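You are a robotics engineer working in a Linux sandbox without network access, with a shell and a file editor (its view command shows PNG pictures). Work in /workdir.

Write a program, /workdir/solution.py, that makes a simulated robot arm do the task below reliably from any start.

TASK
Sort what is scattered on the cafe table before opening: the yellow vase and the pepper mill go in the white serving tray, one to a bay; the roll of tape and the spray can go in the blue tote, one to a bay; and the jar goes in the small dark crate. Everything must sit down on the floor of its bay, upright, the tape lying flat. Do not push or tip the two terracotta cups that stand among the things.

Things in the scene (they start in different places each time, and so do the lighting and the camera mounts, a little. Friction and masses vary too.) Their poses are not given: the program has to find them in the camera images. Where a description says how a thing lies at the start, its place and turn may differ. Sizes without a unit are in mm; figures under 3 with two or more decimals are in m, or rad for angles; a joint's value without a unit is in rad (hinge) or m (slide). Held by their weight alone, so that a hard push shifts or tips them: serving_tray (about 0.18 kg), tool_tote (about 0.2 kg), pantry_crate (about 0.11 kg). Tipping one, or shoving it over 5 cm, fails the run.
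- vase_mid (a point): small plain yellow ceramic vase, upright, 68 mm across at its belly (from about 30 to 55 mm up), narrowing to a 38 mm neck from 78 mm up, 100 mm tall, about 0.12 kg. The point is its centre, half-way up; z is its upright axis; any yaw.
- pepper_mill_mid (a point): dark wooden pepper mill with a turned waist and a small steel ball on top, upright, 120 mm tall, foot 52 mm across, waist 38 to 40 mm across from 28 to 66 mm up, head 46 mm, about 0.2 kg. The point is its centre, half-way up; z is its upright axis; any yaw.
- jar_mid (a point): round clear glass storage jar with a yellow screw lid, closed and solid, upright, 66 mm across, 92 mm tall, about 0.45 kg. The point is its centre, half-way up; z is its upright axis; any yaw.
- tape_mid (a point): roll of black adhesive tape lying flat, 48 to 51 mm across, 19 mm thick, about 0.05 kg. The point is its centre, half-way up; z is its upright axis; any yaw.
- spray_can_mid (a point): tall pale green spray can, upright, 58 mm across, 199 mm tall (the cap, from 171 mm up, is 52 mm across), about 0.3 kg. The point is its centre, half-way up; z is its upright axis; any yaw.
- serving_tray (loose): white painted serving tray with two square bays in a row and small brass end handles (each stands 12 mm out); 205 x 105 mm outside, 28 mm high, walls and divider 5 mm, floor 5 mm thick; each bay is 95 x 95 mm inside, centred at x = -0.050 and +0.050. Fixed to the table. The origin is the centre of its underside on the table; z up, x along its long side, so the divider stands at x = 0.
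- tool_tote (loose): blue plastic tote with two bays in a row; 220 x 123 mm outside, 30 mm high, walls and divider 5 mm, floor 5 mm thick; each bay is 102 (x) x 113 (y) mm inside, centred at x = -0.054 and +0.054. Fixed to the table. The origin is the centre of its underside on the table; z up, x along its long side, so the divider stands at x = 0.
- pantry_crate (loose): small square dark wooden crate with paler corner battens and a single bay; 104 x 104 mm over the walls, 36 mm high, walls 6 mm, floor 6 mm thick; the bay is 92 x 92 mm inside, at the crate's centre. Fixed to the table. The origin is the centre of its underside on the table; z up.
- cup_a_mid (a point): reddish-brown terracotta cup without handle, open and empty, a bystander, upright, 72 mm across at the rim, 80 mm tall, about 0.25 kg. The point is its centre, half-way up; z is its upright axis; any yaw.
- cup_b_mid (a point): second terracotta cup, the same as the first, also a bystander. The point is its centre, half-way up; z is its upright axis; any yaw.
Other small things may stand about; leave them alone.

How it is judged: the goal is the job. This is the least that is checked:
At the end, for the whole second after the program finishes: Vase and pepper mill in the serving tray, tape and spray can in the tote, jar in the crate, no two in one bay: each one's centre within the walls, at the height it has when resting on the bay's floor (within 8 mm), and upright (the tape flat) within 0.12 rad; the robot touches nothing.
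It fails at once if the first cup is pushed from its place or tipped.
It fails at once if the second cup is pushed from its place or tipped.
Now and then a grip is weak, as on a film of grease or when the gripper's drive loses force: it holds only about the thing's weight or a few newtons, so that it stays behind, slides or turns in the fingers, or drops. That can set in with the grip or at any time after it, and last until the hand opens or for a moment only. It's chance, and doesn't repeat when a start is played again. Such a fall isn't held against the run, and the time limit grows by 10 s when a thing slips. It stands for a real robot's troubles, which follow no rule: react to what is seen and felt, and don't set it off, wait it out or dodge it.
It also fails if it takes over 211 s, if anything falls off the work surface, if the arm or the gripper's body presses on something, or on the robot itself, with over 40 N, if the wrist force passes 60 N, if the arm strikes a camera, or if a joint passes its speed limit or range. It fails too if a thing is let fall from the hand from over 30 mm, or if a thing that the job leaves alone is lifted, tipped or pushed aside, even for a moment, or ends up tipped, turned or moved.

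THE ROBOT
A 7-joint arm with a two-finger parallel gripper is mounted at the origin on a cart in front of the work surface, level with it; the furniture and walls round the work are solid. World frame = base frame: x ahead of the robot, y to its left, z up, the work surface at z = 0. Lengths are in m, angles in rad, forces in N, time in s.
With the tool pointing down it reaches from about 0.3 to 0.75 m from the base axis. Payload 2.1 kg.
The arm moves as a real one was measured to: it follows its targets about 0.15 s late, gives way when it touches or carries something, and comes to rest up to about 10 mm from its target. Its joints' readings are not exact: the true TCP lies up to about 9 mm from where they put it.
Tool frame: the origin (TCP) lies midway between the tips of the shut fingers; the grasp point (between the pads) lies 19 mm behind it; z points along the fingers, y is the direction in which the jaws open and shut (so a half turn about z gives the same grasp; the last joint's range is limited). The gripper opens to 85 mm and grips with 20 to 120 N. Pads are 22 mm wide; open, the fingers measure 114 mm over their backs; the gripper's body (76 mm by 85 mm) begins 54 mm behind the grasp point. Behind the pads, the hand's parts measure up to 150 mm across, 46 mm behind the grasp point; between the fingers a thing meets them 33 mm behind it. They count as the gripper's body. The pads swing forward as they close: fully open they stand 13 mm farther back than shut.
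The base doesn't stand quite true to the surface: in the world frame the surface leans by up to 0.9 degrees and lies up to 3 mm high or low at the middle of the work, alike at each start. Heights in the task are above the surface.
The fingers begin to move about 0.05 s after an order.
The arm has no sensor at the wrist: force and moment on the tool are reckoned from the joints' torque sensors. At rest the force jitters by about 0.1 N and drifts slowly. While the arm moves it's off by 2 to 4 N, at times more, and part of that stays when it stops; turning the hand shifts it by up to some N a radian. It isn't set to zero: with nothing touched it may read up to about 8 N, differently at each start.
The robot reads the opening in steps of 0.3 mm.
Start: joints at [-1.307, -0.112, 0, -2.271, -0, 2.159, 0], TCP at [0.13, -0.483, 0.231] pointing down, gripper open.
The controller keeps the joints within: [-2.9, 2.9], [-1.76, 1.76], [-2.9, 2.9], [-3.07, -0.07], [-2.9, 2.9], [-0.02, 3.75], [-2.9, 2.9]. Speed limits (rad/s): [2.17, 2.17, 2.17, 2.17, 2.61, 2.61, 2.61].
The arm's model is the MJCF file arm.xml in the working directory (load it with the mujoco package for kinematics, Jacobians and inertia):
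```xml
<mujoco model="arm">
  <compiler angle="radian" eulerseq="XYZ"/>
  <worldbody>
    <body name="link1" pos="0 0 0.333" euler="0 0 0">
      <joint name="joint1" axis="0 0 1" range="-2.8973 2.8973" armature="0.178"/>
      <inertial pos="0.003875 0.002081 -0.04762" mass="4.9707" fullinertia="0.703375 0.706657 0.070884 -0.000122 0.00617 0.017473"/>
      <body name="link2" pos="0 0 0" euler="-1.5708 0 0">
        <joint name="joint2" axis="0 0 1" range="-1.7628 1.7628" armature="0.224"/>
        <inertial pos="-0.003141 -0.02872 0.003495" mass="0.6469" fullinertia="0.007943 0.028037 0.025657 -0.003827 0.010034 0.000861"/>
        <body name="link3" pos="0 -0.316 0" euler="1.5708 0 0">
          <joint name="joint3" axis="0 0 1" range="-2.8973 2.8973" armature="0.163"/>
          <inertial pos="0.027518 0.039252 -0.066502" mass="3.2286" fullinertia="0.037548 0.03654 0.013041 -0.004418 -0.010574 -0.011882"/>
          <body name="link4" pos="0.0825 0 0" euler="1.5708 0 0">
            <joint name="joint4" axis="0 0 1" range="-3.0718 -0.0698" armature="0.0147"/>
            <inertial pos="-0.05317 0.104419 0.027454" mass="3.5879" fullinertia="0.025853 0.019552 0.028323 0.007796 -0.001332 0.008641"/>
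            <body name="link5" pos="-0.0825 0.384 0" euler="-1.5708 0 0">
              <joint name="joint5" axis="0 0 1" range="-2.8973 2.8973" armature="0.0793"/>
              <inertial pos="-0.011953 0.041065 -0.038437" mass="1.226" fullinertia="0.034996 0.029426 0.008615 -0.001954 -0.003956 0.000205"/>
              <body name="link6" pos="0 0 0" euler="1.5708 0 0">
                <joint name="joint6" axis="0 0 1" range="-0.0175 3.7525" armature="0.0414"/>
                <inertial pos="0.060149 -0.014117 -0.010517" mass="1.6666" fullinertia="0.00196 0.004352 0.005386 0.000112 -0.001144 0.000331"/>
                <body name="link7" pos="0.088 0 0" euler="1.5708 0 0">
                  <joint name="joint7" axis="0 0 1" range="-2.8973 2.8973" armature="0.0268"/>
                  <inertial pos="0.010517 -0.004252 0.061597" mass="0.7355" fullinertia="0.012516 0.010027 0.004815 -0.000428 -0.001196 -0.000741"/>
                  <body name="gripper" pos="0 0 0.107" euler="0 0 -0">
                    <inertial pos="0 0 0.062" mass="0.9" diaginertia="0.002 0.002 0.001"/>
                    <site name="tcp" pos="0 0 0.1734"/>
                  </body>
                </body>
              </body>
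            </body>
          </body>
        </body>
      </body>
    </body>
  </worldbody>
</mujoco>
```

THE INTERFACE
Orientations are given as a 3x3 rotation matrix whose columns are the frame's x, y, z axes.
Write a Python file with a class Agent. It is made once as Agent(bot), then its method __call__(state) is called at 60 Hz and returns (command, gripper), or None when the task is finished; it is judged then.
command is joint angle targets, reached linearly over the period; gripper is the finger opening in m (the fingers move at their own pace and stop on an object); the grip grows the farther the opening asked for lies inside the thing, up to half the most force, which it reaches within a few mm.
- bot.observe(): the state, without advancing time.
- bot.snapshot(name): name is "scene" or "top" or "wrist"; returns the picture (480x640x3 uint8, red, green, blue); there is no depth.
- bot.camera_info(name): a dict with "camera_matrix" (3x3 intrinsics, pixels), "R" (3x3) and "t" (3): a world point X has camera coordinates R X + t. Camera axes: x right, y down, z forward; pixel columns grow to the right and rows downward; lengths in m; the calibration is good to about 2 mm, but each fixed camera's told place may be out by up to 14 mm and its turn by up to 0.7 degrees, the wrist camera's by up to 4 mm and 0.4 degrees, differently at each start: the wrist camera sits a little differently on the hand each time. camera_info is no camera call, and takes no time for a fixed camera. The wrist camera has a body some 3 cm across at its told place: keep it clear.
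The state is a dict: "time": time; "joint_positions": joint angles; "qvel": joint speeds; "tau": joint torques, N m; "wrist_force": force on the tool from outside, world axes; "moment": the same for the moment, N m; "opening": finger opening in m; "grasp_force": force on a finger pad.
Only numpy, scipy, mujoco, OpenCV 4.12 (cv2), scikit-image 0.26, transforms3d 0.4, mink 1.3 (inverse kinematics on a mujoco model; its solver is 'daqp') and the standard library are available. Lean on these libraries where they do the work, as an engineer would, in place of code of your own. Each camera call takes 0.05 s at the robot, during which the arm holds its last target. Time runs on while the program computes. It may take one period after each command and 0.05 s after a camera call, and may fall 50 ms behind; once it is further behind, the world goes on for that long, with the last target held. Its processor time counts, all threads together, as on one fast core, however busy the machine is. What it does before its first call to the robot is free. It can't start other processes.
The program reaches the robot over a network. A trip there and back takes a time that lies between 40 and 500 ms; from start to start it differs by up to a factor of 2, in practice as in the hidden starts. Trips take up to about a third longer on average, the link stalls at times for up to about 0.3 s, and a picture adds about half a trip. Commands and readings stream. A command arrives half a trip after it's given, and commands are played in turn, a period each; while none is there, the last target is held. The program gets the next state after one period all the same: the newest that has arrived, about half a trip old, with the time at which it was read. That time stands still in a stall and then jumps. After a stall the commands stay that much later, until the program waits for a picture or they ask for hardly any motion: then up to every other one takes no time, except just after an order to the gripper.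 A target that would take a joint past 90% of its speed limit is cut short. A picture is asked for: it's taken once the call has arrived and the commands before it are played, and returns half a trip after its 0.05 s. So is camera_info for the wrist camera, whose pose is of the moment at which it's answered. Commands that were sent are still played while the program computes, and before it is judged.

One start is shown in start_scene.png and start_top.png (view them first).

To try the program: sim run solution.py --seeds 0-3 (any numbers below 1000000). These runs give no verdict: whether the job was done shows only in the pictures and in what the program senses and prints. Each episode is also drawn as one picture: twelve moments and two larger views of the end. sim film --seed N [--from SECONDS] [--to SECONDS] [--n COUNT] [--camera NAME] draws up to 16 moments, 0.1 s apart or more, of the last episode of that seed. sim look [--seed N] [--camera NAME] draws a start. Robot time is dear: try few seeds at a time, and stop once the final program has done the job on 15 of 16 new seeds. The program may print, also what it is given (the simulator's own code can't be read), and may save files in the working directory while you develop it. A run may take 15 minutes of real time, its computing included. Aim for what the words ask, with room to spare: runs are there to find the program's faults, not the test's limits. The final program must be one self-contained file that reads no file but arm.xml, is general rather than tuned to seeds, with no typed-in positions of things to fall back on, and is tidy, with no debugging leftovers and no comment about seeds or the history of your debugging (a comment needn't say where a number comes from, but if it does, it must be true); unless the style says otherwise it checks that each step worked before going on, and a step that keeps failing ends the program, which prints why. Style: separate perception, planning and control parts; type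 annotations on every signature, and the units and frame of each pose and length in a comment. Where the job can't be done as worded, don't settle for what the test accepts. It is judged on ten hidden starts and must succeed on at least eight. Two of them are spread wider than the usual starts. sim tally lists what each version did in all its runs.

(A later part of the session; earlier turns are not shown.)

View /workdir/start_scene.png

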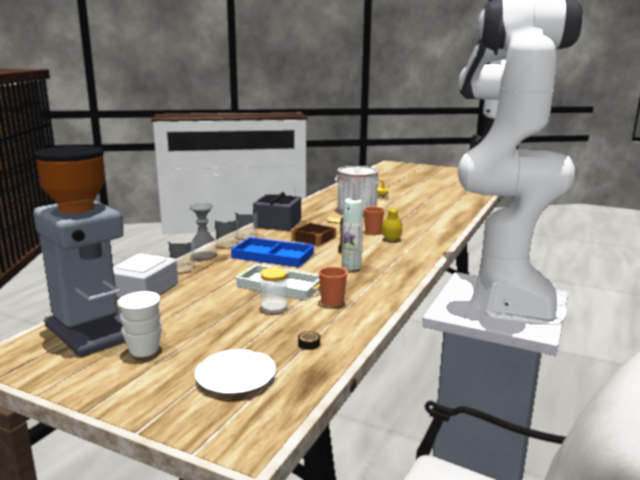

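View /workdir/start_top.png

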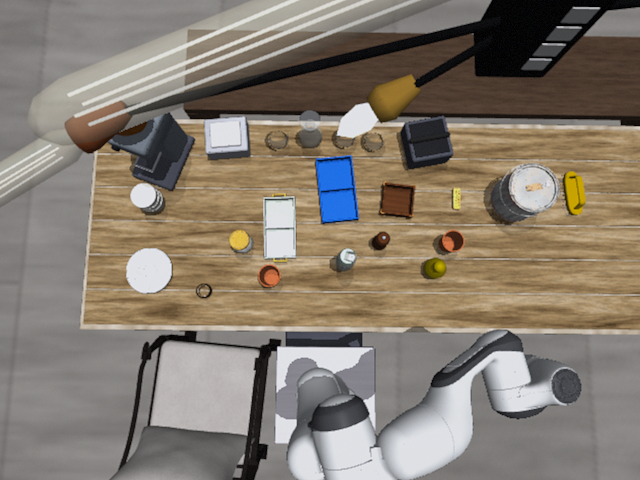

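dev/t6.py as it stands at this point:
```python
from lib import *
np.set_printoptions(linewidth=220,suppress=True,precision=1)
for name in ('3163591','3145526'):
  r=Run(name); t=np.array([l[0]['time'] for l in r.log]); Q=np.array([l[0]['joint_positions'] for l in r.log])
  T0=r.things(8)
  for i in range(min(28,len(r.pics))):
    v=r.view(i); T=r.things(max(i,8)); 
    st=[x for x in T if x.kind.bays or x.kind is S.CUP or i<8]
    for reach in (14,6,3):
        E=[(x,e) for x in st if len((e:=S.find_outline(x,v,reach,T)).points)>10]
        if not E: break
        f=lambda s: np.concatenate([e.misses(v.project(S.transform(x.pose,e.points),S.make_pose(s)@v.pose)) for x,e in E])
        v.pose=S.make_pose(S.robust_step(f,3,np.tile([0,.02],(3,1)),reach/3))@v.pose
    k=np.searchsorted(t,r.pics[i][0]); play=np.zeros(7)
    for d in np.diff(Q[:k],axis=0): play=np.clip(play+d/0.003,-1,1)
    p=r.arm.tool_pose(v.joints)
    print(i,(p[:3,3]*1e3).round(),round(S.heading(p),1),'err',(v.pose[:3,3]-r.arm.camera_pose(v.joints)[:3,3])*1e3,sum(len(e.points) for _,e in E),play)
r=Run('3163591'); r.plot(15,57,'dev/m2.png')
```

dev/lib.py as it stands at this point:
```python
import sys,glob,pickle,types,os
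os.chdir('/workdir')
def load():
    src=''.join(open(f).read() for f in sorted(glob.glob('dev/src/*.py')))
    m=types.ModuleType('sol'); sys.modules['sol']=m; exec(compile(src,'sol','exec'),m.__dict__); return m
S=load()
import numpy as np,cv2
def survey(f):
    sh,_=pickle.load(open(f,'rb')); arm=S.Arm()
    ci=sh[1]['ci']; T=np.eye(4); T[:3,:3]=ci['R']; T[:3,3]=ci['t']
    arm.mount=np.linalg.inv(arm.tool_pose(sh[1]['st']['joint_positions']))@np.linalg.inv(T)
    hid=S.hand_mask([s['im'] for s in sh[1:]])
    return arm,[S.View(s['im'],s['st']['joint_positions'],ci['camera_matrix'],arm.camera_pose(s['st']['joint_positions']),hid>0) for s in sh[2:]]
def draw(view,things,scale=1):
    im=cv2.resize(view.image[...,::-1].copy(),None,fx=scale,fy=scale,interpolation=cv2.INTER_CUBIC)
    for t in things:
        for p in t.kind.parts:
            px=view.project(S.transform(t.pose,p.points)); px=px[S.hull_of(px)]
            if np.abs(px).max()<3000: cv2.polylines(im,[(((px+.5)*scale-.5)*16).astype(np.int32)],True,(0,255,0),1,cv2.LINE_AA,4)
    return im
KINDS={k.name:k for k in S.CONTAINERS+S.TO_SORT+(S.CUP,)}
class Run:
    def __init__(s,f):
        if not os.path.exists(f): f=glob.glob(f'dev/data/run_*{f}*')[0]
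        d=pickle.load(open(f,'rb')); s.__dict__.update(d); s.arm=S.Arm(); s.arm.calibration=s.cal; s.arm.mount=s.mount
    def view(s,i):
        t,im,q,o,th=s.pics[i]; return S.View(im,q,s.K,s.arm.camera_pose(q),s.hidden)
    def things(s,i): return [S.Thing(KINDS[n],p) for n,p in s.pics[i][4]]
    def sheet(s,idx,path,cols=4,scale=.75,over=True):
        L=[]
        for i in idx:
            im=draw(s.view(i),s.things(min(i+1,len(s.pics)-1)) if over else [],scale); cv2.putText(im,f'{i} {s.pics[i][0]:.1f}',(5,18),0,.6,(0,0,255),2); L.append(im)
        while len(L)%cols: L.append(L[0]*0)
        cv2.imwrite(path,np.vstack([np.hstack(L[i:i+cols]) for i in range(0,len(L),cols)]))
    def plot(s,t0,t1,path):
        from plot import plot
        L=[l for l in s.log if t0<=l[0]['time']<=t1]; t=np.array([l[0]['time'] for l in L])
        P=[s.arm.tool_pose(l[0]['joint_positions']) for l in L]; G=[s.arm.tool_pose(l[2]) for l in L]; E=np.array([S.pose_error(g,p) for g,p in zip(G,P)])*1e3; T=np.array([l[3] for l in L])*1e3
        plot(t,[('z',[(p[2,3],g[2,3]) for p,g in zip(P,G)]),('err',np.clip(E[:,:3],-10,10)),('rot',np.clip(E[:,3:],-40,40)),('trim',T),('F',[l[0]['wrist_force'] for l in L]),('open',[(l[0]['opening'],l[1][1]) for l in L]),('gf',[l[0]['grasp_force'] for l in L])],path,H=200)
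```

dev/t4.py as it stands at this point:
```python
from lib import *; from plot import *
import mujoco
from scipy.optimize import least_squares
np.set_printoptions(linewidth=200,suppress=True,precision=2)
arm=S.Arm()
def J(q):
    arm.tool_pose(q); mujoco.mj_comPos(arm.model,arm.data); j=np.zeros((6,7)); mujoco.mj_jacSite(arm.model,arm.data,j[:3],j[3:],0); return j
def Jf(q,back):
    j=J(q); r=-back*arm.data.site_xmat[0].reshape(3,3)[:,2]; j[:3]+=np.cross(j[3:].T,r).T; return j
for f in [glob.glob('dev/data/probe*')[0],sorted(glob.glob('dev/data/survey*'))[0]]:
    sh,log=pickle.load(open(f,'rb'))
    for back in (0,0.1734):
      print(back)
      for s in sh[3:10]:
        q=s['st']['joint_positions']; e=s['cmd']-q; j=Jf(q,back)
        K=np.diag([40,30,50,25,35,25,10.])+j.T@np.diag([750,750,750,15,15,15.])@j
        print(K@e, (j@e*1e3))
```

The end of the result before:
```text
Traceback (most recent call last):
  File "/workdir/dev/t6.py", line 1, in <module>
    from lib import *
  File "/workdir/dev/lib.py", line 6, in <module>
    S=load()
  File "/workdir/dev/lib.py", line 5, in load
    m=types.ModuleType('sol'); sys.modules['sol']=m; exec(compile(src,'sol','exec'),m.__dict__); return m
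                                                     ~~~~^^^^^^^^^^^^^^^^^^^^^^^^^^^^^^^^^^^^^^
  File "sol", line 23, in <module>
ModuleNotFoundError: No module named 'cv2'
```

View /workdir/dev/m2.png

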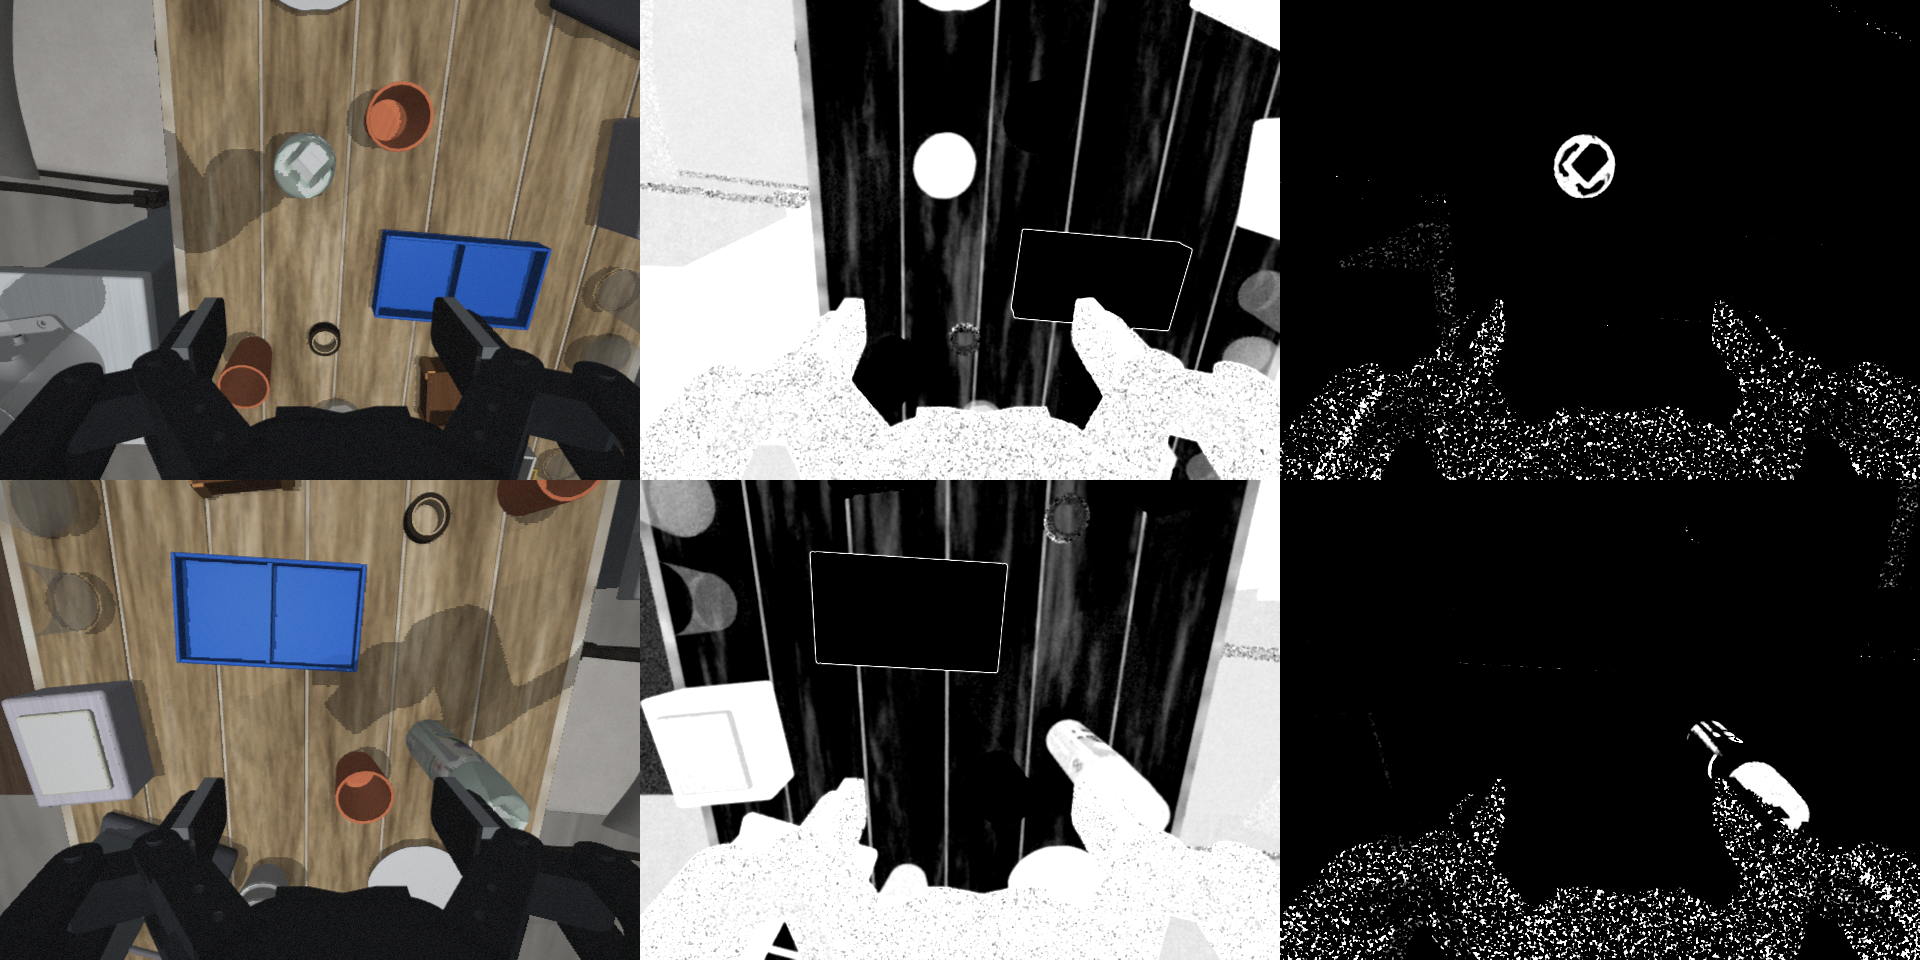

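```bash
cd /workdir; sed -i "s|^os.chdir('/workdir')|os.chdir('/workdir'); sys.path.insert(0,'/workdir/dev'); os.environ['OMP_NUM_THREADS']='1'; os.environ['OPENBLAS_NUM_THREADS']='1'|" dev/lib.py; python dev/t6.py
```

View /workdir/dev/m2.png

```text
0 [ 406. -387.  334.] -1.6 err [ 0.1 -0.5  2.4] 117 [ 1.  1. -1.  1.  0. -1.  1.]
1 [ 406. -146.  335.] -1.6 err [0.3 0.2 1.1] 263 [ 1. -1. -1. -1.  1.  1.  1.]
2 [412. 102. 336.] -1.6 err [-0.  -0.4 -0.6] 390 [ 1.  -1.  -1.  -1.  -0.7  1.   1. ]
3 [425. 341. 331.] -1.6 err [ 0.3 -0.6 -2.6] 180 [ 1.  1. -1.  1. -1. -1.  1.]
4 [479. 381. 314.] 1.5 err [ 0.3  0.1 -1.4] 153 [ 1.  1. -1.  1. -1. -1. -1.]
5 [570. 138. 315.] 1.6 err [ 0.1 -0.1 -0.7] 368 [-1. -1.  1. -1. -1. -1. -1.]
6 [ 563. -100.  315.] 1.6 err [-0.  -0.2  0.3] 346 [-1. -1.  1. -1.  1.  1. -1.]
7 [ 505. -324.  315.] 1.6 err [-0.3 -0.2  1.2] 170 [-1.  1.  1.  1.  1.  1. -1.]
8 [493. 166. 236.] 1.6 err [ 0.4 -2.  -0.8] 161 [ 1.  1. -1.  1. -1.  1.  1.]
9 [503. 172.  56.] 1.6 err [ 3.  -3.3 -3.6] 28 [ 1. -1. -1. -1.  1. -1. -1.]
10 [ 566. -149.   63.] 0.6 err [ 0.8 -4.1  0.3] 50 [-1.   1.   1.   1.  -0.1  1.   1. ]
11 [ 558. -146.  233.] 0.7 err [ 0.2 -1.8  1. ] 157 [-0.9 -0.7  1.   1.  -1.  -1.   1. ]
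12 [491.  72. 237.] 0.4 err [ 0.8 -1.3 -1.1] 184 [ 1. -1. -1. -1. -1.  1.  1.]
13 [498.  71. 104.] 0.4 err [ 3.  -4.6 -4. ] 39 [ 1. -1. -1. -1. -1. -1.  1.]
14 [631. 176. 113.] 0.3 err [ 2.2 -3.3 -1.6] 88 [ 1.  -0.6 -1.   1.  -1.  -1.   1. ]
15 [621. 174. 242.] 0.3 err [ 1.3 -1.8 -1.7] 161 [ 1.  -0.9 -1.   1.  -1.  -1.   1. ]
16 [459. 259. 235.] 3.1 err [ 0.5 -0.1 -0.2] 104 [ 1. -1. -1. -1. -1.  1. -1.]
17 [467. 262. 150.] 3.1 err [ 2.2 -2.3 -3.2] 34 [ 1.  -1.  -1.  -0.2  1.  -1.  -1. ]
18 [736.  19. 155.] 0.0 err [ 1.2 -4.2 -1.7] 139 [-1.   0.2 -0.2  1.   1.   1.   1. ]
19 [730.  20. 238.] 0.0 err [ 1.1 -3.  -1.3] 163 [-1.  -0.9  0.3  1.   1.  -1.   1. ]
20 [ 583. -295.  234.] 0.1 err [ 0.1 -2.8  3.1] 140 [-1. -1.  1. -1.  1.  1. -1.]
21 [ 590. -295.  135.] 0.1 err [-0.2 -4.4  2.2] 62 [ 0.3 -1.   1.  -0.7 -1.  -1.   1. ]
22 [636.   7. 139.] 0.0 err [ 1.7 -3.8 -1.1] 140 [ 1.  1. -1.  1. -1. -1.  1.]
23 [630.   8. 236.] 0.0 err [ 1.  -2.4 -0.7] 183 [ 1. -1. -1.  1.  1. -1. -1.]
24 [668. -73. 289.] 0.0 err [ 0.8 -1.9  0.3] 181 [-1.  1.  1.  1.  1. -1. -1.]
25 [668.  87. 290.] 0.0 err [ 1.2 -1.8 -1.4] 171 [ 1.  1. -1.  1.  1. -1.  1.]
26 [579.   9. 290.] -0.0 err [ 0.6 -1.  -0.1] 222 [-1. -1.  1. -1.  1.  1. -1.]
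27 [ 399. -341.  289.] -0.5 err [-0.4 -0.2  4.3] 134 [-1.   1.   0.7  1.   1.  -1.   1. ]
0 [ 406. -385.  336.] -1.5 err [-0.5 -0.3  2. ] 134 [ 1.  1. -1.  1. -0. -1.  1.]
1 [ 407. -144.  337.] -1.6 err [0.3 0.3 0.4] 247 [ 1. -1. -1. -1.  1.  1.  1.]
2 [412. 104. 335.] -1.6 err [-0.3 -0.2  0.3] 296 [ 1.  -1.  -1.  -1.  -0.8  1.   1. ]
3 [424. 342. 329.] -1.6 err [ 0.2 -0.4 -1.5] 233 [ 1.  1. -1.  1. -1. -1.  1.]
4 [478. 383. 312.] 1.5 err [ 0.3 -0.1 -1.6] 197 [ 1.  1. -1.  1. -1. -1. -1.]
5 [570. 140. 314.] 1.6 err [ 0.2 -0.2  0.4] 316 [-1. -1.  1. -1. -1. -1. -1.]
6 [563. -99. 316.] 1.6 err [0.1 0.  0.6] 292 [-1. -1.  1. -1.  1.  1. -1.]
7 [ 503. -323.  318.] 1.6 err [-0.5  0.   0.1] 195 [-1.  1.  1.  1.  1.  1. -1.]
8 [403. 334. 235.] 0.5 err [ 1.6 -0.9 -2. ] 137 [ 1.  1. -1.  1. -1.  1.  1.]
9 [406. 340.  88.] 0.4 err [ 3.1 -1.1 -0.7] 72 [ 1. -1. -1. -1.  1. -1. -1.]
10 [721.  92.  96.] 0.5 err [ 1.8 -3.9  0.2] 56 [-1.  1.  1.  1.  1. -1. -1.]
11 [714.  94. 235.] 0.5 err [ 1.1 -2.1  0.8] 170 [-1.  -0.7  1.   1.   1.  -1.   1. ]
12 [ 349. -274.  234.] -0.3 err [ 2.8 -2.4 -3.3] 46 [-1.  -1.   1.  -1.  -0.9  1.  -1. ]
13 [ 358. -273.  105.] -0.3 err [0. 0. 0.] 0 [ 1. -1.  1. -1. -1. -1.  1.]
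14 [ 616. -180.  115.] -0.3 err [-0.5 -3.2  0.1] 95 [ 1. -1. -1. -1. -1. -1.  1.]
15 [ 611. -176.  243.] -0.3 err [ 0.3 -1.8 -0.5] 185 [ 1.  -0.9 -1.   1.  -1.  -1.   1. ]
16 [520. -35. 235.] -0.2 err [ 0.6 -1.2  0.1] 170 [ 1. -1. -1. -1. -1.  1.  1.]
17 [531. -34. 140.] -0.2 err [ 1.1 -2.3 -0.4] 72 [ 1.  -1.  -1.  -0.7 -1.  -1.   1. ]
18 [698. 261. 141.] 0.4 err [ 2.2 -2.9 -1.2] 115 [ 1.   0.4 -0.1  1.   0.6 -1.  -1. ]
19 [695. 258. 238.] 0.4 err [ 1.7 -2.2 -1. ] 152 [ 1.  -0.9 -0.7  1.  -1.  -1.   1. ]
20 [415. -67. 235.] 0.4 err [ 0.2 -1.5 -0.6] 80 [-1. -1.  1. -1.  1.  1. -1.]
21 [424. -61. 135.] 0.4 err [-13.4   6.7  16.6] 25 [ 1. -1.  1. -1.  1. -1.  1.]
22 [600. 271. 137.] 0.4 err [ 2.3 -2.5 -1.4] 103 [ 1.   1.   0.2  1.  -1.  -1.   1. ]
23 [595. 270. 238.] 0.4 err [ 1.6 -1.6 -1.4] 147 [ 1. -1.  0.  1. -1. -1.  1.]
24 [377. 176. 251.] 0.2 err [ 1.   0.  -1.6] 132 [ 1. -1. -0. -1. -1.  1.  1.]
25 [390. 187. 214.] 0.2 err [ 1.5 -0.2 -1.3] 83 [ 1.  -1.  -0.1  0.4  1.  -1.   1. ]
26 [612. 106. 218.] 0.2 err [ 1.  -1.5 -0.9] 131 [-1. -1. -1. -1.  1.  1. -1.]
27 [615. 109. 249.] 0.2 err [ 1.  -1.4 -0.5] 177 [-1.  -0.8 -0.2 -0.6  1.  -1.  -1. ]
```

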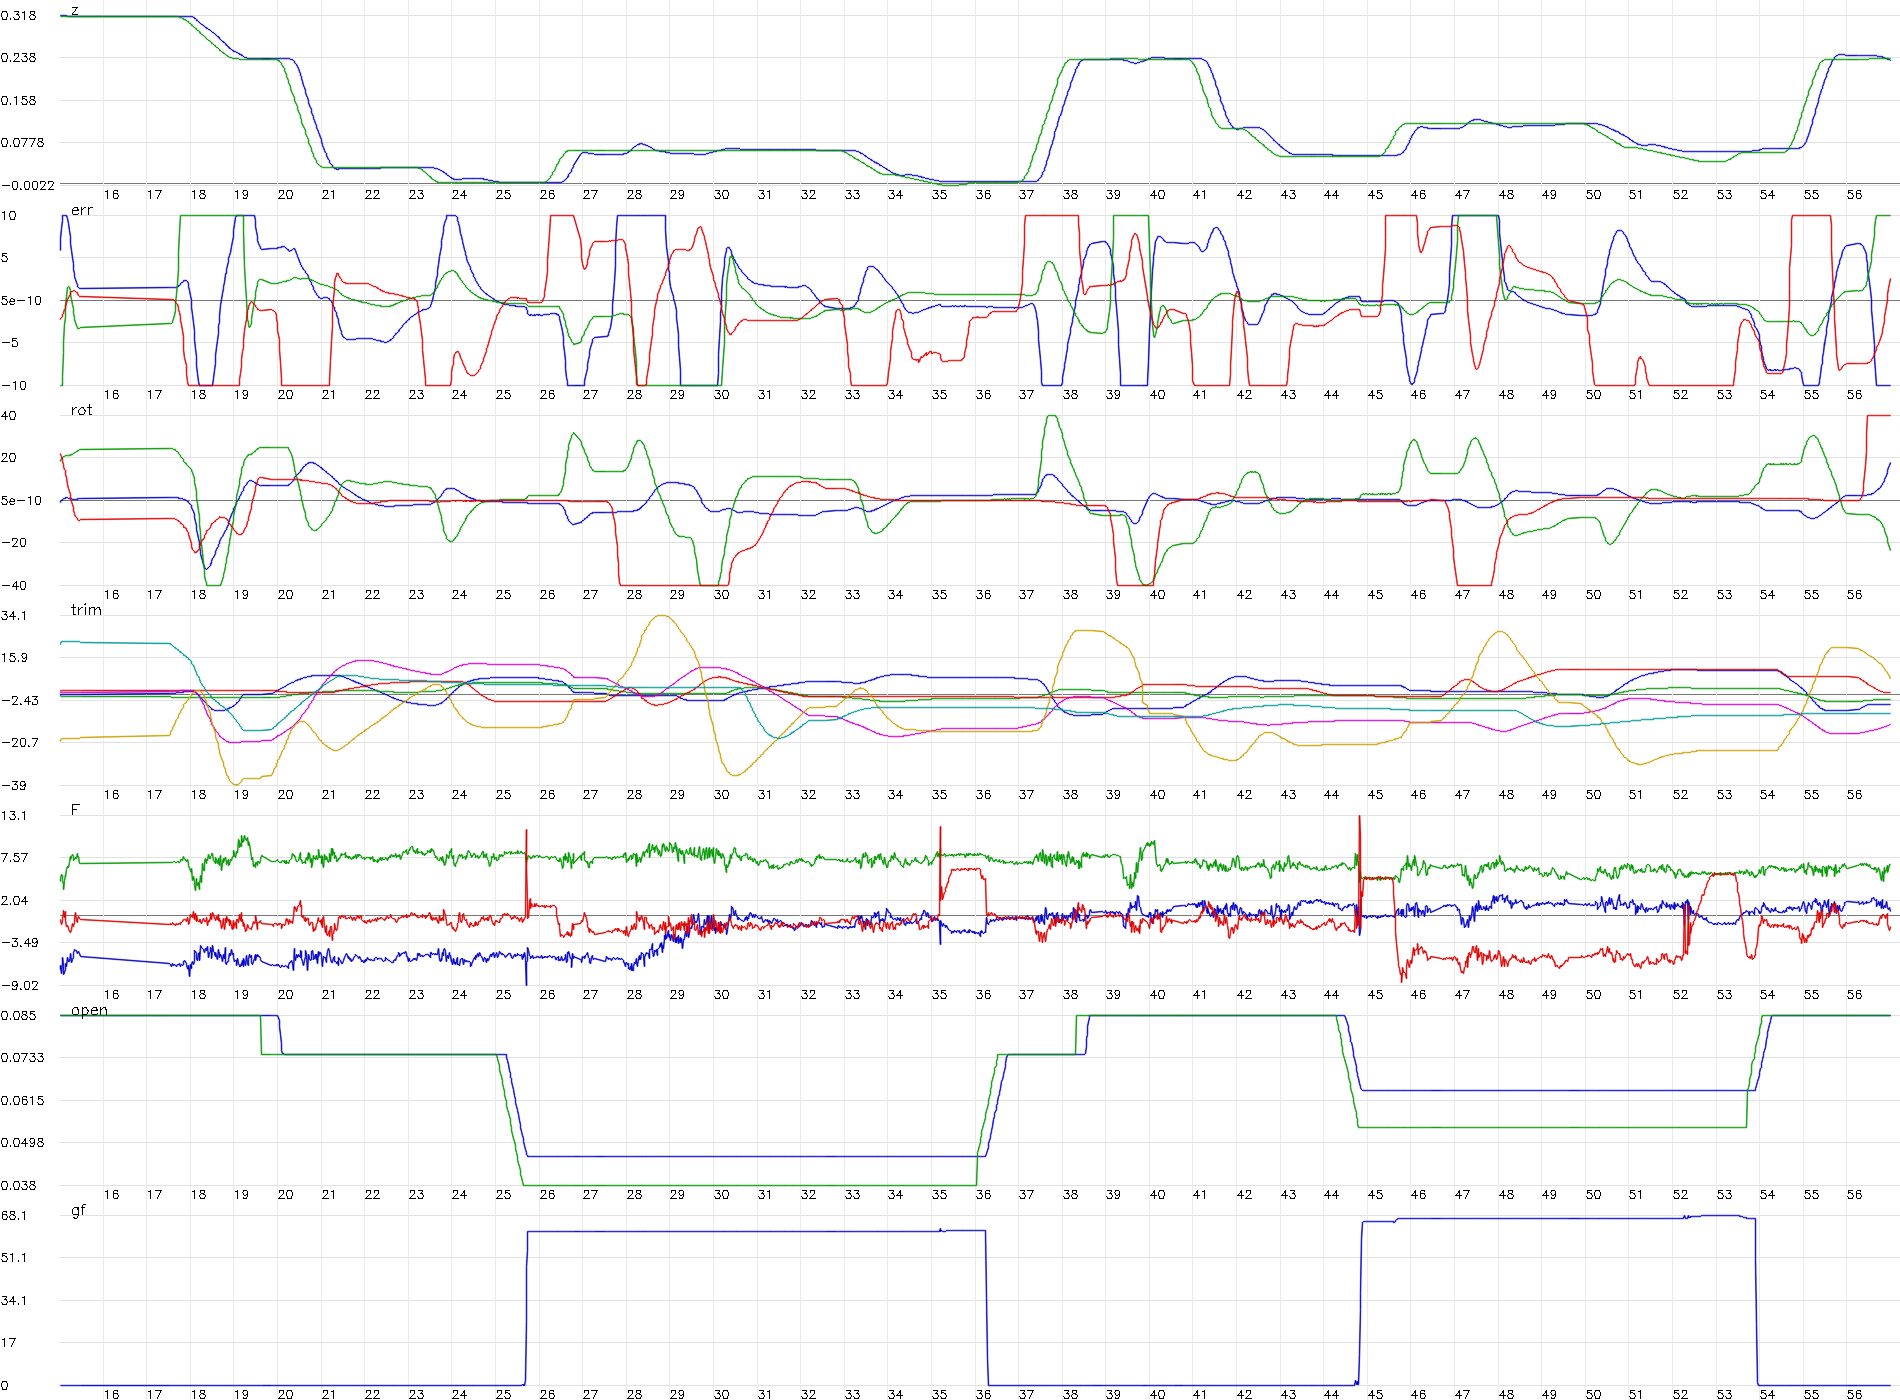

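```bash
cd /workdir; cat > dev/t7.py <<'EOF'
from lib import *
import mujoco
from scipy.optimize import least_squares
from scipy.ndimage import uniform_filter1d as uf
np.set_printoptions(linewidth=220,suppress=True,precision=3)
arm=S.Arm()
D=[]
for name in ('3163591','3145526'):
    r=Run(name); L=r.log
    q=np.array([l[0]['joint_positions'] for l in L]); v=np.array([l[0]['qvel'] for l in L]); c=np.array([l[1][0] for l in L]); t=np.array([l[0]['time'] for l in L]); gf=np.array([l[0]['grasp_force'] for l in L])
    v=uf(v,5,axis=0); a=np.gradient(v,axis=0)*60; k=10 if name=='3163591' else 12
    ok=np.ones(len(t),bool); ok[:30]=0
    for i in np.flatnonzero(np.abs(np.diff(t)-1/60)>0.03): ok[max(0,i-5):i+25]=0
    for i in np.flatnonzero(ok&(gf<1)&(np.abs(v).max(1)<0.5)&(np.abs(v).max(1)>0.015))[::2]:
        arm.tool_pose(q[i]); mujoco.mj_comPos(arm.model,arm.data); j=np.zeros((6,7)); mujoco.mj_jacSite(arm.model,arm.data,j[:3],j[3:],0)
        jr=np.cross(j[3:].T,-arm.data.site_xmat[0].reshape(3,3)[:,2]).T
        arm.data.qvel[:]=0; mujoco.mj_forward(arm.model,arm.data); M=np.zeros((7,7)); mujoco.mj_fullM(arm.model,M,arm.data.qM) if hasattr(arm.data,'qM') and False else None
        Ma=np.zeros(7); mujoco.mj_mulM(arm.model,arm.data,Ma,a[i])
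        D.append((c[i-k]-q[i],v[i],Ma,j,jr,arm.data.qfrc_bias.copy()))
E,V,MA,J,JR,G=[np.array(x) for x in zip(*D)]; print(len(E))
mov=np.abs(V)>0.012; print(mov.sum(0))
def res(p,fix=None):
    kq=np.array([40,30,50,25,35,25,10.]); kx,kr,back,lag=p[:4]; f,b,d,g=p[4:].reshape(4,7)
    Jt=J[:,:3]+back*JR; e=E-lag*V
    tau=kq*e+kx*np.einsum('nij,ni->nj',Jt,np.einsum('nij,nj->ni',Jt,e))+kr*np.einsum('nij,ni->nj',J[:,3:],np.einsum('nij,nj->ni',J[:,3:],e))
    return tau-f*np.sign(V)-b-d*V-g*G*0-MA
for kx,back in [(750,0),(750,.1734),(400,.1734),(400,0),(750,.09)]:
    s=least_squares(lambda p:res(np.r_[kx,15,back,p])[mov],np.r_[.08,np.zeros(28)],loss='soft_l1',f_scale=.2)
    R=res(np.r_[kx,15,back,s.x]); print(kx,back,s.x[0],'mad',np.array([np.median(np.abs(R[mov[:,j],j])) for j in range(7)])); print(s.x[1:].reshape(4,7)[:3])
EOF
python dev/t7.py
cat > dev/t8.py <<'EOF'
from lib import *
import mujoco
np.set_printoptions(linewidth=220,suppress=True,precision=1)
def go(name,idx,extra,sig=1):
  r=Run(name); arm=r.arm; T=r.things(8); V=[r.view(i) for i in idx]
  use=[[x for x in T if x.kind.bays or x.kind is S.CUP or i<9] for i in idx]
  G=[]
  for v in V:
      arm.data.qpos[:]=v.joints; mujoco.mj_forward(arm.model,arm.data); G.append(arm.data.qfrc_bias.copy())
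  ex=np.zeros(8); n=16
  B=[np.eye(6)[:,S.freedoms(t)] for t in T]; cuts=np.cumsum([24]+[b.shape[1] for b in B])
  def proj(v,P,cal,ex,g):
      q=v.joints.copy(); q[[1,2,3]]-=ex[4:7]*g[[1,2,3]]/30
      c=arm.camera_pose(q,cal); x=(P-c[:3,3])@c[:3,:3]; x=x[:,:2]/x[:,2:]; x=x*(1+ex[0]+ex[1]*(x**2).sum(1,keepdims=True))+ex[2:4]; return x*r.K[0,0]+r.K[:2,2]
  for reach in (10,6,4,3,3):
    seen=[[(T.index(x),e) for x in u if len((e:=S.find_outline(x,v,reach,r.things(max(i,8)) if i>8 else T)).points)>5] for v,u,i in zip(V,use,idx)]
    poses=lambda s:[S.nudged(t,b@p) for t,b,p in zip(T,B,np.split(s,cuts)[1:])]
    def f(s):
        P=poses(s); return np.concatenate([e.misses(proj(v,S.transform(P[i],e.points),arm.calibration+s[:16],ex+s[16:24],g)) for v,m,g in zip(V,seen,G) for i,e in m])
    pr=np.tile([0,.1],(cuts[-1],1)); pr[:16]=np.c_[-arm.calibration,arm.CALIBRATION_SIGMA*sig]; pr[16:24]=np.c_[-ex,np.array(extra)*.03+1e-7]
    s=S.robust_step(f,cuts[-1],pr,reach/3); res=f(s)
    for t,p in zip(T,poses(s)): t.pose=p
    arm.calibration=arm.calibration+s[:16]; ex=ex+s[16:24]
    for v in V: v.pose=arm.camera_pose(v.joints)
  print(name,len(idx),f'{np.median(np.abs(res)):.3f}',arm.calibration*1e3,ex*1e3)
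for name in ('3163591','3145526'):
  for idx in (range(8),range(24)):
    for extra in ([0]*8,[1,0,0,0,0,0,0,0],[1,1,0,0,0,0,0,0],[1,1,1,1,0,0,0,0],[1,1,1,1,1,1,1,0]): go(name,list(idx),extra)
EOF
python dev/t8.py
```

```text
1577
[ 421  948  360  988  340 1055  654]
750 0 0.11030413282661448 mad [1.52  0.678 0.867 1.071 0.379 0.219 0.078]
[[  1.451   1.213   1.572   1.02    1.8     1.501   0.407]
 [  0.074  -1.307   0.1     1.537  -0.132   0.358   0.004]
 [ -2.707   1.345 -10.211  -2.069   0.911   2.79    0.725]]
750 0.1734 0.11971134389816285 mad [1.594 0.833 1.001 0.632 0.149 0.088 0.082]
[[  1.416   2.074   2.065   0.721   1.087   0.854   0.403]
 [ -0.127  -1.199  -0.228   0.673  -0.095   0.124   0.005]
 [ -1.342  -1.079 -24.221   2.177   0.964   1.208   0.62 ]]
400 0.1734 0.08875645249901054 mad [0.626 0.379 0.374 0.303 0.133 0.153 0.068]
[[ 1.254  1.487  0.818  0.611  1.029  0.895  0.415]
 [-0.091 -0.811 -0.086  0.44  -0.072  0.073  0.002]
 [ 4.384  3.301 -4.939  2.448  2.101  1.362  0.982]]
400 0 0.08425168549188959 mad [0.572 0.394 0.429 0.516 0.237 0.222 0.067]
[[ 1.035  1.059  0.687  0.673  1.438  1.295  0.417]
 [ 0.012 -0.89   0.004  0.918 -0.114  0.148  0.002]
 [ 5.049  3.467 -0.516  0.369  2.17   2.156  1.038]]
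750 0.09 0.11459364820266134 mad [1.513 0.71  0.859 0.75  0.229 0.156 0.08 ]
[[  1.359   1.602   1.708   0.903   1.356   1.066   0.405]
 [ -0.042  -1.147  -0.039   1.033  -0.137   0.231   0.004]
 [ -0.564   0.358 -16.153   0.354   0.691   1.851   0.677]]
3163591 8 0.402 [ -0.1   2.9  -4.   -6.9  10.5  -7.  -10.7   0.6  -3.4   1.1   2.4  -3.   -1.9   0.    2.5  -6.8] [-0.  0. -0.  0. -0.  0.  0.  0.]
3163591 8 0.444 [ -0.1   2.4  -3.9  -7.3   9.8  -6.  -10.1  -0.7  -2.8   3.6   2.5  -2.1  -0.    0.7   1.9  -6.5] [-11.4   0.   -0.   -0.   -0.    0.    0.    0. ]
3163591 8 0.433 [-0.   2.5 -4.3 -7.2  9.6 -6.4 -9.9 -0.3 -2.9  3.1  2.3 -2.1 -0.4  1.   2.5 -6.2] [-9.8  3.9 -0.  -0.  -0.   0.   0.   0. ]
3163591 8 0.438 [-0.   2.2 -4.2 -7.   8.6 -6.4 -8.7 -0.2 -2.   5.3  1.1 -2.3 -0.4  1.   0.3 -5.9] [-12.3   4.3  -4.8  -0.8  -0.    0.    0.    0. ]
3163591 8 0.503 [-0.   0.4 -3.4 -0.5  6.9 -0.6 -4.3 -0.4 -2.3  7.   0.3 -0.7  0.1  1.3  0.  -2.9] [-14.7  -0.3  -3.5   2.6  -4.1   1.1  15.3   0. ]
3163591 24 0.342 [ -0.1   2.2  -2.2  -4.7  18.4 -10.5 -17.5   0.4  -9.2   2.2   1.4  -2.8  -0.8  -0.1   5.4 -10.3] [-0. -0. -0. -0. -0.  0.  0.  0.]
3163591 24 0.351 [ -0.1   1.4  -2.   -5.1  18.6 -10.3 -17.6   0.3  -9.2   2.9   1.4  -2.7  -0.6  -0.    5.2 -10.4] [-1.7 -0.  -0.  -0.  -0.   0.   0.   0. ]
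3163591 24 0.349 [ -0.1   1.2  -2.1  -5.2  18.6 -10.3 -17.5   0.2  -9.1   3.1   1.4  -2.7  -0.5  -0.1   5.2 -10.4] [-1.8 -0.8 -0.  -0.  -0.   0.   0.   0. ]
3163591 24 0.358 [ -0.1   0.7  -2.   -5.9  18.4  -9.9 -17.3   0.1  -8.9   3.3   1.   -2.9  -0.7   1.2   4.7 -10.3] [-1.7 -0.6 -1.5 -2.  -0.   0.   0.   0. ]
3163591 24 0.372 [ -0.1   0.7  -1.5   1.6  17.9  -9.5 -17.1  -0.2  -8.6   2.7   0.8  -3.1  -0.3   0.9   4.6 -10.2] [-2.6 -1.8 -1.6 -2.1  0.2  3.1  9.7  0. ]
3145526 8 0.414 [  0.1   4.3  -4.7  -6.7  12.1  -7.3 -14.3   0.7  -9.   -0.8  -0.8  -4.1  -2.3  -0.9  -0.5  -9.6] [-0.  0. -0.  0.  0.  0.  0.  0.]
3145526 8 0.448 [ -0.    4.4  -4.7  -7.1  12.1  -6.7 -14.2  -0.2  -9.1  -0.1  -0.8  -3.6  -1.2  -0.6  -0.7  -9.6] [-6.3  0.  -0.  -0.   0.   0.   0.   0. ]
3145526 8 0.446 [  0.    4.4  -5.   -6.9  12.   -6.7 -14.1   0.1  -8.8  -0.6  -1.   -3.5  -1.4   0.   -0.2  -9.4] [-5.7  3.   0.  -0.   0.   0.   0.   0. ]
3145526 8 0.443 [  0.    4.5  -4.9  -6.9  11.9  -6.7 -14.1  -0.   -8.8  -0.6  -0.8  -3.6  -1.3   0.3  -0.   -9.4] [-6.   3.2  0.7 -0.6  0.   0.   0.   0. ]
3145526 8 0.668 [ 0.   0.8 -3.2 -0.5  3.9 -0.4 -7.8 -0.1 -2.5 -1.  -1.3 -0.3 -0.7 -1.1 -1.  -5.3] [-13.6   4.8  -2.5   7.9  -0.1   5.3  14.7   0. ]
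3145526 24 0.301 [  0.    2.9  -3.8  -4.9  17.8 -10.  -19.8   0.1 -11.4  -0.1  -1.9  -3.7  -1.5  -0.5   2.  -12.4] [-0. -0. -0.  0. -0.  0.  0.  0.]
3145526 24 0.309 [  0.1   2.   -3.8  -5.9  17.8  -9.2 -19.8  -0.1 -11.3   0.7  -1.8  -3.4  -1.   -0.3   1.7 -12.5] [-2.9 -0.  -0.  -0.  -0.   0.   0.   0. ]
3145526 24 0.304 [  0.    1.6  -3.7  -5.9  17.9  -9.3 -19.8  -0.2 -11.3   1.1  -1.8  -3.4  -1.   -0.5   1.7 -12.6] [-3. -1. -0. -0. -0.  0.  0.  0.]
3145526 24 0.313 [  0.    1.7  -3.5  -5.7  17.7  -9.4 -19.6  -0.1 -11.1   1.2  -2.1  -3.5  -1.   -0.3   1.2 -12.5] [-2.8 -1.  -1.3 -0.2 -0.   0.   0.   0. ]
3145526 24 0.330 [ -0.1   0.7  -3.8   1.   16.9  -5.8 -19.    0.7  -9.5   1.5  -2.1  -2.5  -0.8   0.6   0.8 -12.2] [-4.   0.1 -1.4  0.6  0.4 15.9 12.1  0. ]
```

```bash
cd /workdir; sed -i 's/^for name in (.3163591.,.3145526.):\n  for idx//' dev/t8.py; python - <<'EOF'
s=open('/workdir/dev/t8.py').read()
i=s.index("for name in ('3163591'")
s=s[:i]+'''for name in ('3163591','3145526'):
  for idx in (range(8),range(9),range(24)):
    for sig in (3,8): go(name,list(idx),[0]*8,np.r_[[sig]*7,[1]*9])
'''
open('/workdir/dev/t8.py','w').write(s)
s=open('/workdir/dev/t4.py').read().replace('750','400').replace('(0,0.1734)','(0.1734,)')
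open('/workdir/dev/t4.py','w').write(s)
EOF
python dev/t8.py; python dev/t4.py
cat >> dev/t7.py <<'EOF'
print('bias fit with gravity share')
def res2(p):
    kq=np.array([40,30,50,25,35,25,10.]); lag=p[0]; f,b,d,g,fl=p[1:].reshape(5,7)
    Jt=J[:,:3]+.1734*JR; e=E-lag*V
    tau=kq*e+400*np.einsum('nij,ni->nj',Jt,np.einsum('nij,nj->ni',Jt,e))+15*np.einsum('nij,ni->nj',J[:,3:],np.einsum('nij,nj->ni',J[:,3:],e))
    return tau-(f+fl*np.abs(G))*np.sign(V)-b-d*V-g*G-MA
s=least_squares(lambda p:np.r_[res2(p)[mov],p[22:]*3],np.r_[.08,np.zeros(35)],loss='soft_l1',f_scale=.2); R=res2(s.x)
print(s.x[0],np.array([np.median(np.abs(R[mov[:,j],j])) for j in range(7)])); print(s.x[1:].reshape(5,7)); print(G.mean(0))
EOF
python dev/t7.py | tail -8
```

```text
3163591 8 0.333 [ -0.6   4.9  -1.4  -6.5  17.6  -7.5 -25.4   0.4  -6.5  -0.9   2.5  -2.2  -1.3   1.    1.8  -1.7] [-0.  0. -0.  0. -0.  0.  0.  0.]
3163591 8 0.333 [ -5.8   6.2  -0.3  -5.4  19.3  -8.2 -29.4   0.4  -7.2  -1.5   2.6  -2.   -1.1   1.4   1.4  -0.2] [-0.  0. -0.  0. -0.  0.  0.  0.]
3163591 9 0.365 [ -0.7   4.8   0.3  -5.6  19.4  -8.6 -27.5   0.6  -6.9  -0.4   2.4  -2.3  -1.2   1.1   2.1  -1.8] [-0.  0. -0.  0. -0.  0.  0.  0.]
3163591 9 0.367 [ -6.9   6.2   1.   -4.6  20.4  -9.  -30.7   0.7  -7.   -0.7   2.5  -2.   -1.2   1.5   1.6  -0.2] [-0.  0. -0.  0. -0.  0.  0.  0.]
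3163591 24 0.333 [ -0.6   3.1  -0.6  -3.2  19.6 -11.5 -28.3   0.2  -9.4   1.9   2.4  -2.6  -0.8   0.4   2.   -1.9] [-0. -0. -0. -0. -0.  0. -0.  0.]
3163591 24 0.333 [ -7.2   3.4  -0.3  -2.9  19.7 -11.7 -30.3   0.2  -9.5   1.9   2.6  -2.6  -0.8   0.5   1.4  -0.3] [-0. -0. -0. -0. -0. -0. -0.  0.]
3145526 8 0.332 [  0.1   4.7  -2.5  -4.4  17.8  -9.6 -30.    0.4 -10.8  -1.2  -0.4  -3.6  -1.7  -0.1  -2.4  -2.9] [-0.  0.  0.  0. -0.  0.  0.  0.]
3145526 8 0.325 [  1.8   5.5  -1.8  -1.1  19.  -12.3 -33.7   0.1 -11.1  -1.2  -0.3  -3.6  -1.4   0.1  -2.9  -1.2] [-0.  0.  0.  0. -0.  0.  0.  0.]
3145526 9 0.326 [ -0.2   3.   -2.6  -4.9  18.1  -9.7 -30.1   0.2 -10.8  -0.9  -0.5  -3.8  -1.5  -0.4  -2.2  -2.9] [-0.  0.  0.  0. -0.  0.  0.  0.]
3145526 9 0.320 [ -0.4   2.9  -2.1  -4.9  18.8  -9.8 -33.1   0.  -11.   -1.   -0.3  -3.8  -1.5  -0.4  -2.8  -1.2] [-0.  0.  0.  0. -0.  0.  0.  0.]
3145526 24 0.281 [  0.5   2.9  -2.7  -4.9  18.9 -10.2 -31.7  -0.2 -11.4  -0.6  -0.6  -3.7  -1.4  -0.3  -1.8  -2.8] [-0. -0. -0. -0.  0.  0. -0.  0.]
3145526 24 0.281 [  5.5   3.   -2.4  -4.9  19.1 -10.1 -33.9  -0.2 -11.4  -0.8  -0.4  -3.6  -1.4  -0.2  -2.5  -1.1] [-0. -0. -0. -0.  0.  0. -0.  0.]
0.1734
[ 0.7  -0.8  -0.81  0.76 -0.05 -0.82 -0.36] [-1.73  0.34  4.16 10.81  9.52 13.96]
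[ 0.71 -1.16 -0.84  0.06  0.2  -0.08  0.38] [ -4.03   0.93   2.2    7.18  -5.26 -13.04]
[ 0.79  0.2  -0.65  1.06  0.15  0.3   0.36] [  2.6    3.62   1.82   4.9   -1.32 -13.03]
[-0.37  0.33  0.78  1.04 -0.07  0.58 -0.36] [ 4.96  1.5   0.6   4.52 -9.15 14.13]
[-0.61 -1.81  0.91 -0.01 -0.09  1.05 -0.35] [ -3.98  -0.55   2.73   0.94 -26.11  13.6 ]
[-1.02 -1.93  0.51  0.07  0.08  1.16  0.38] [ -3.83   1.07   3.01 -11.21 -26.84 -15.38]
[ 0.55 -1.7  -0.79  0.14  0.17  1.19  0.37] [ -3.29   0.71   2.71   3.   -31.36 -14.11]
0.1734
[ 0.66 -0.9  -0.79  0.26  0.15  1.1   0.33] [ -0.22   0.86   1.04  -3.67 -26.03 -11.64]
[ 0.71 -1.56 -0.6   0.2   0.14  0.87  0.31] [ -3.45   0.54   2.24   8.69 -23.9  -10.5 ]
[ 0.75 -0.22 -0.46  1.08  0.1  -0.01  0.31] [  1.19   2.63   2.95   1.02   1.16 -11.1 ]
[-0.48  0.65  0.21  1.08 -0.11 -0.59 -0.36] [ 4.58  0.53  1.44 -4.95 11.85 13.51]
[-0.78 -1.48  0.7   0.05 -0.1   0.78 -0.28] [ -3.06  -1.25   2.21   1.39 -19.44  10.65]
[-0.88  0.26  0.51  1.06 -0.09 -0.06 -0.26] [ 3.3  -2.8   1.7   1.37  1.65  9.43]
bias fit with gravity share
0.08674309172048612 [0.628 0.38  0.38  0.303 0.112 0.138 0.068]
[[ 1.248  1.119  0.717  0.244  1.014  0.771  0.416]
 [-0.098 -0.722 -0.087  0.014 -0.161 -0.147  0.002]
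 [ 4.723  3.597 -3.619  2.247  1.86   1.409  1.007]
 [-0.     0.003 -0.339  0.02   0.235  0.096  0.016]
 [-0.     0.012  0.373  0.019 -0.016  0.055 -0.008]]
[  0.    -29.653   0.024  21.196   0.491   2.295  -0.002]
```

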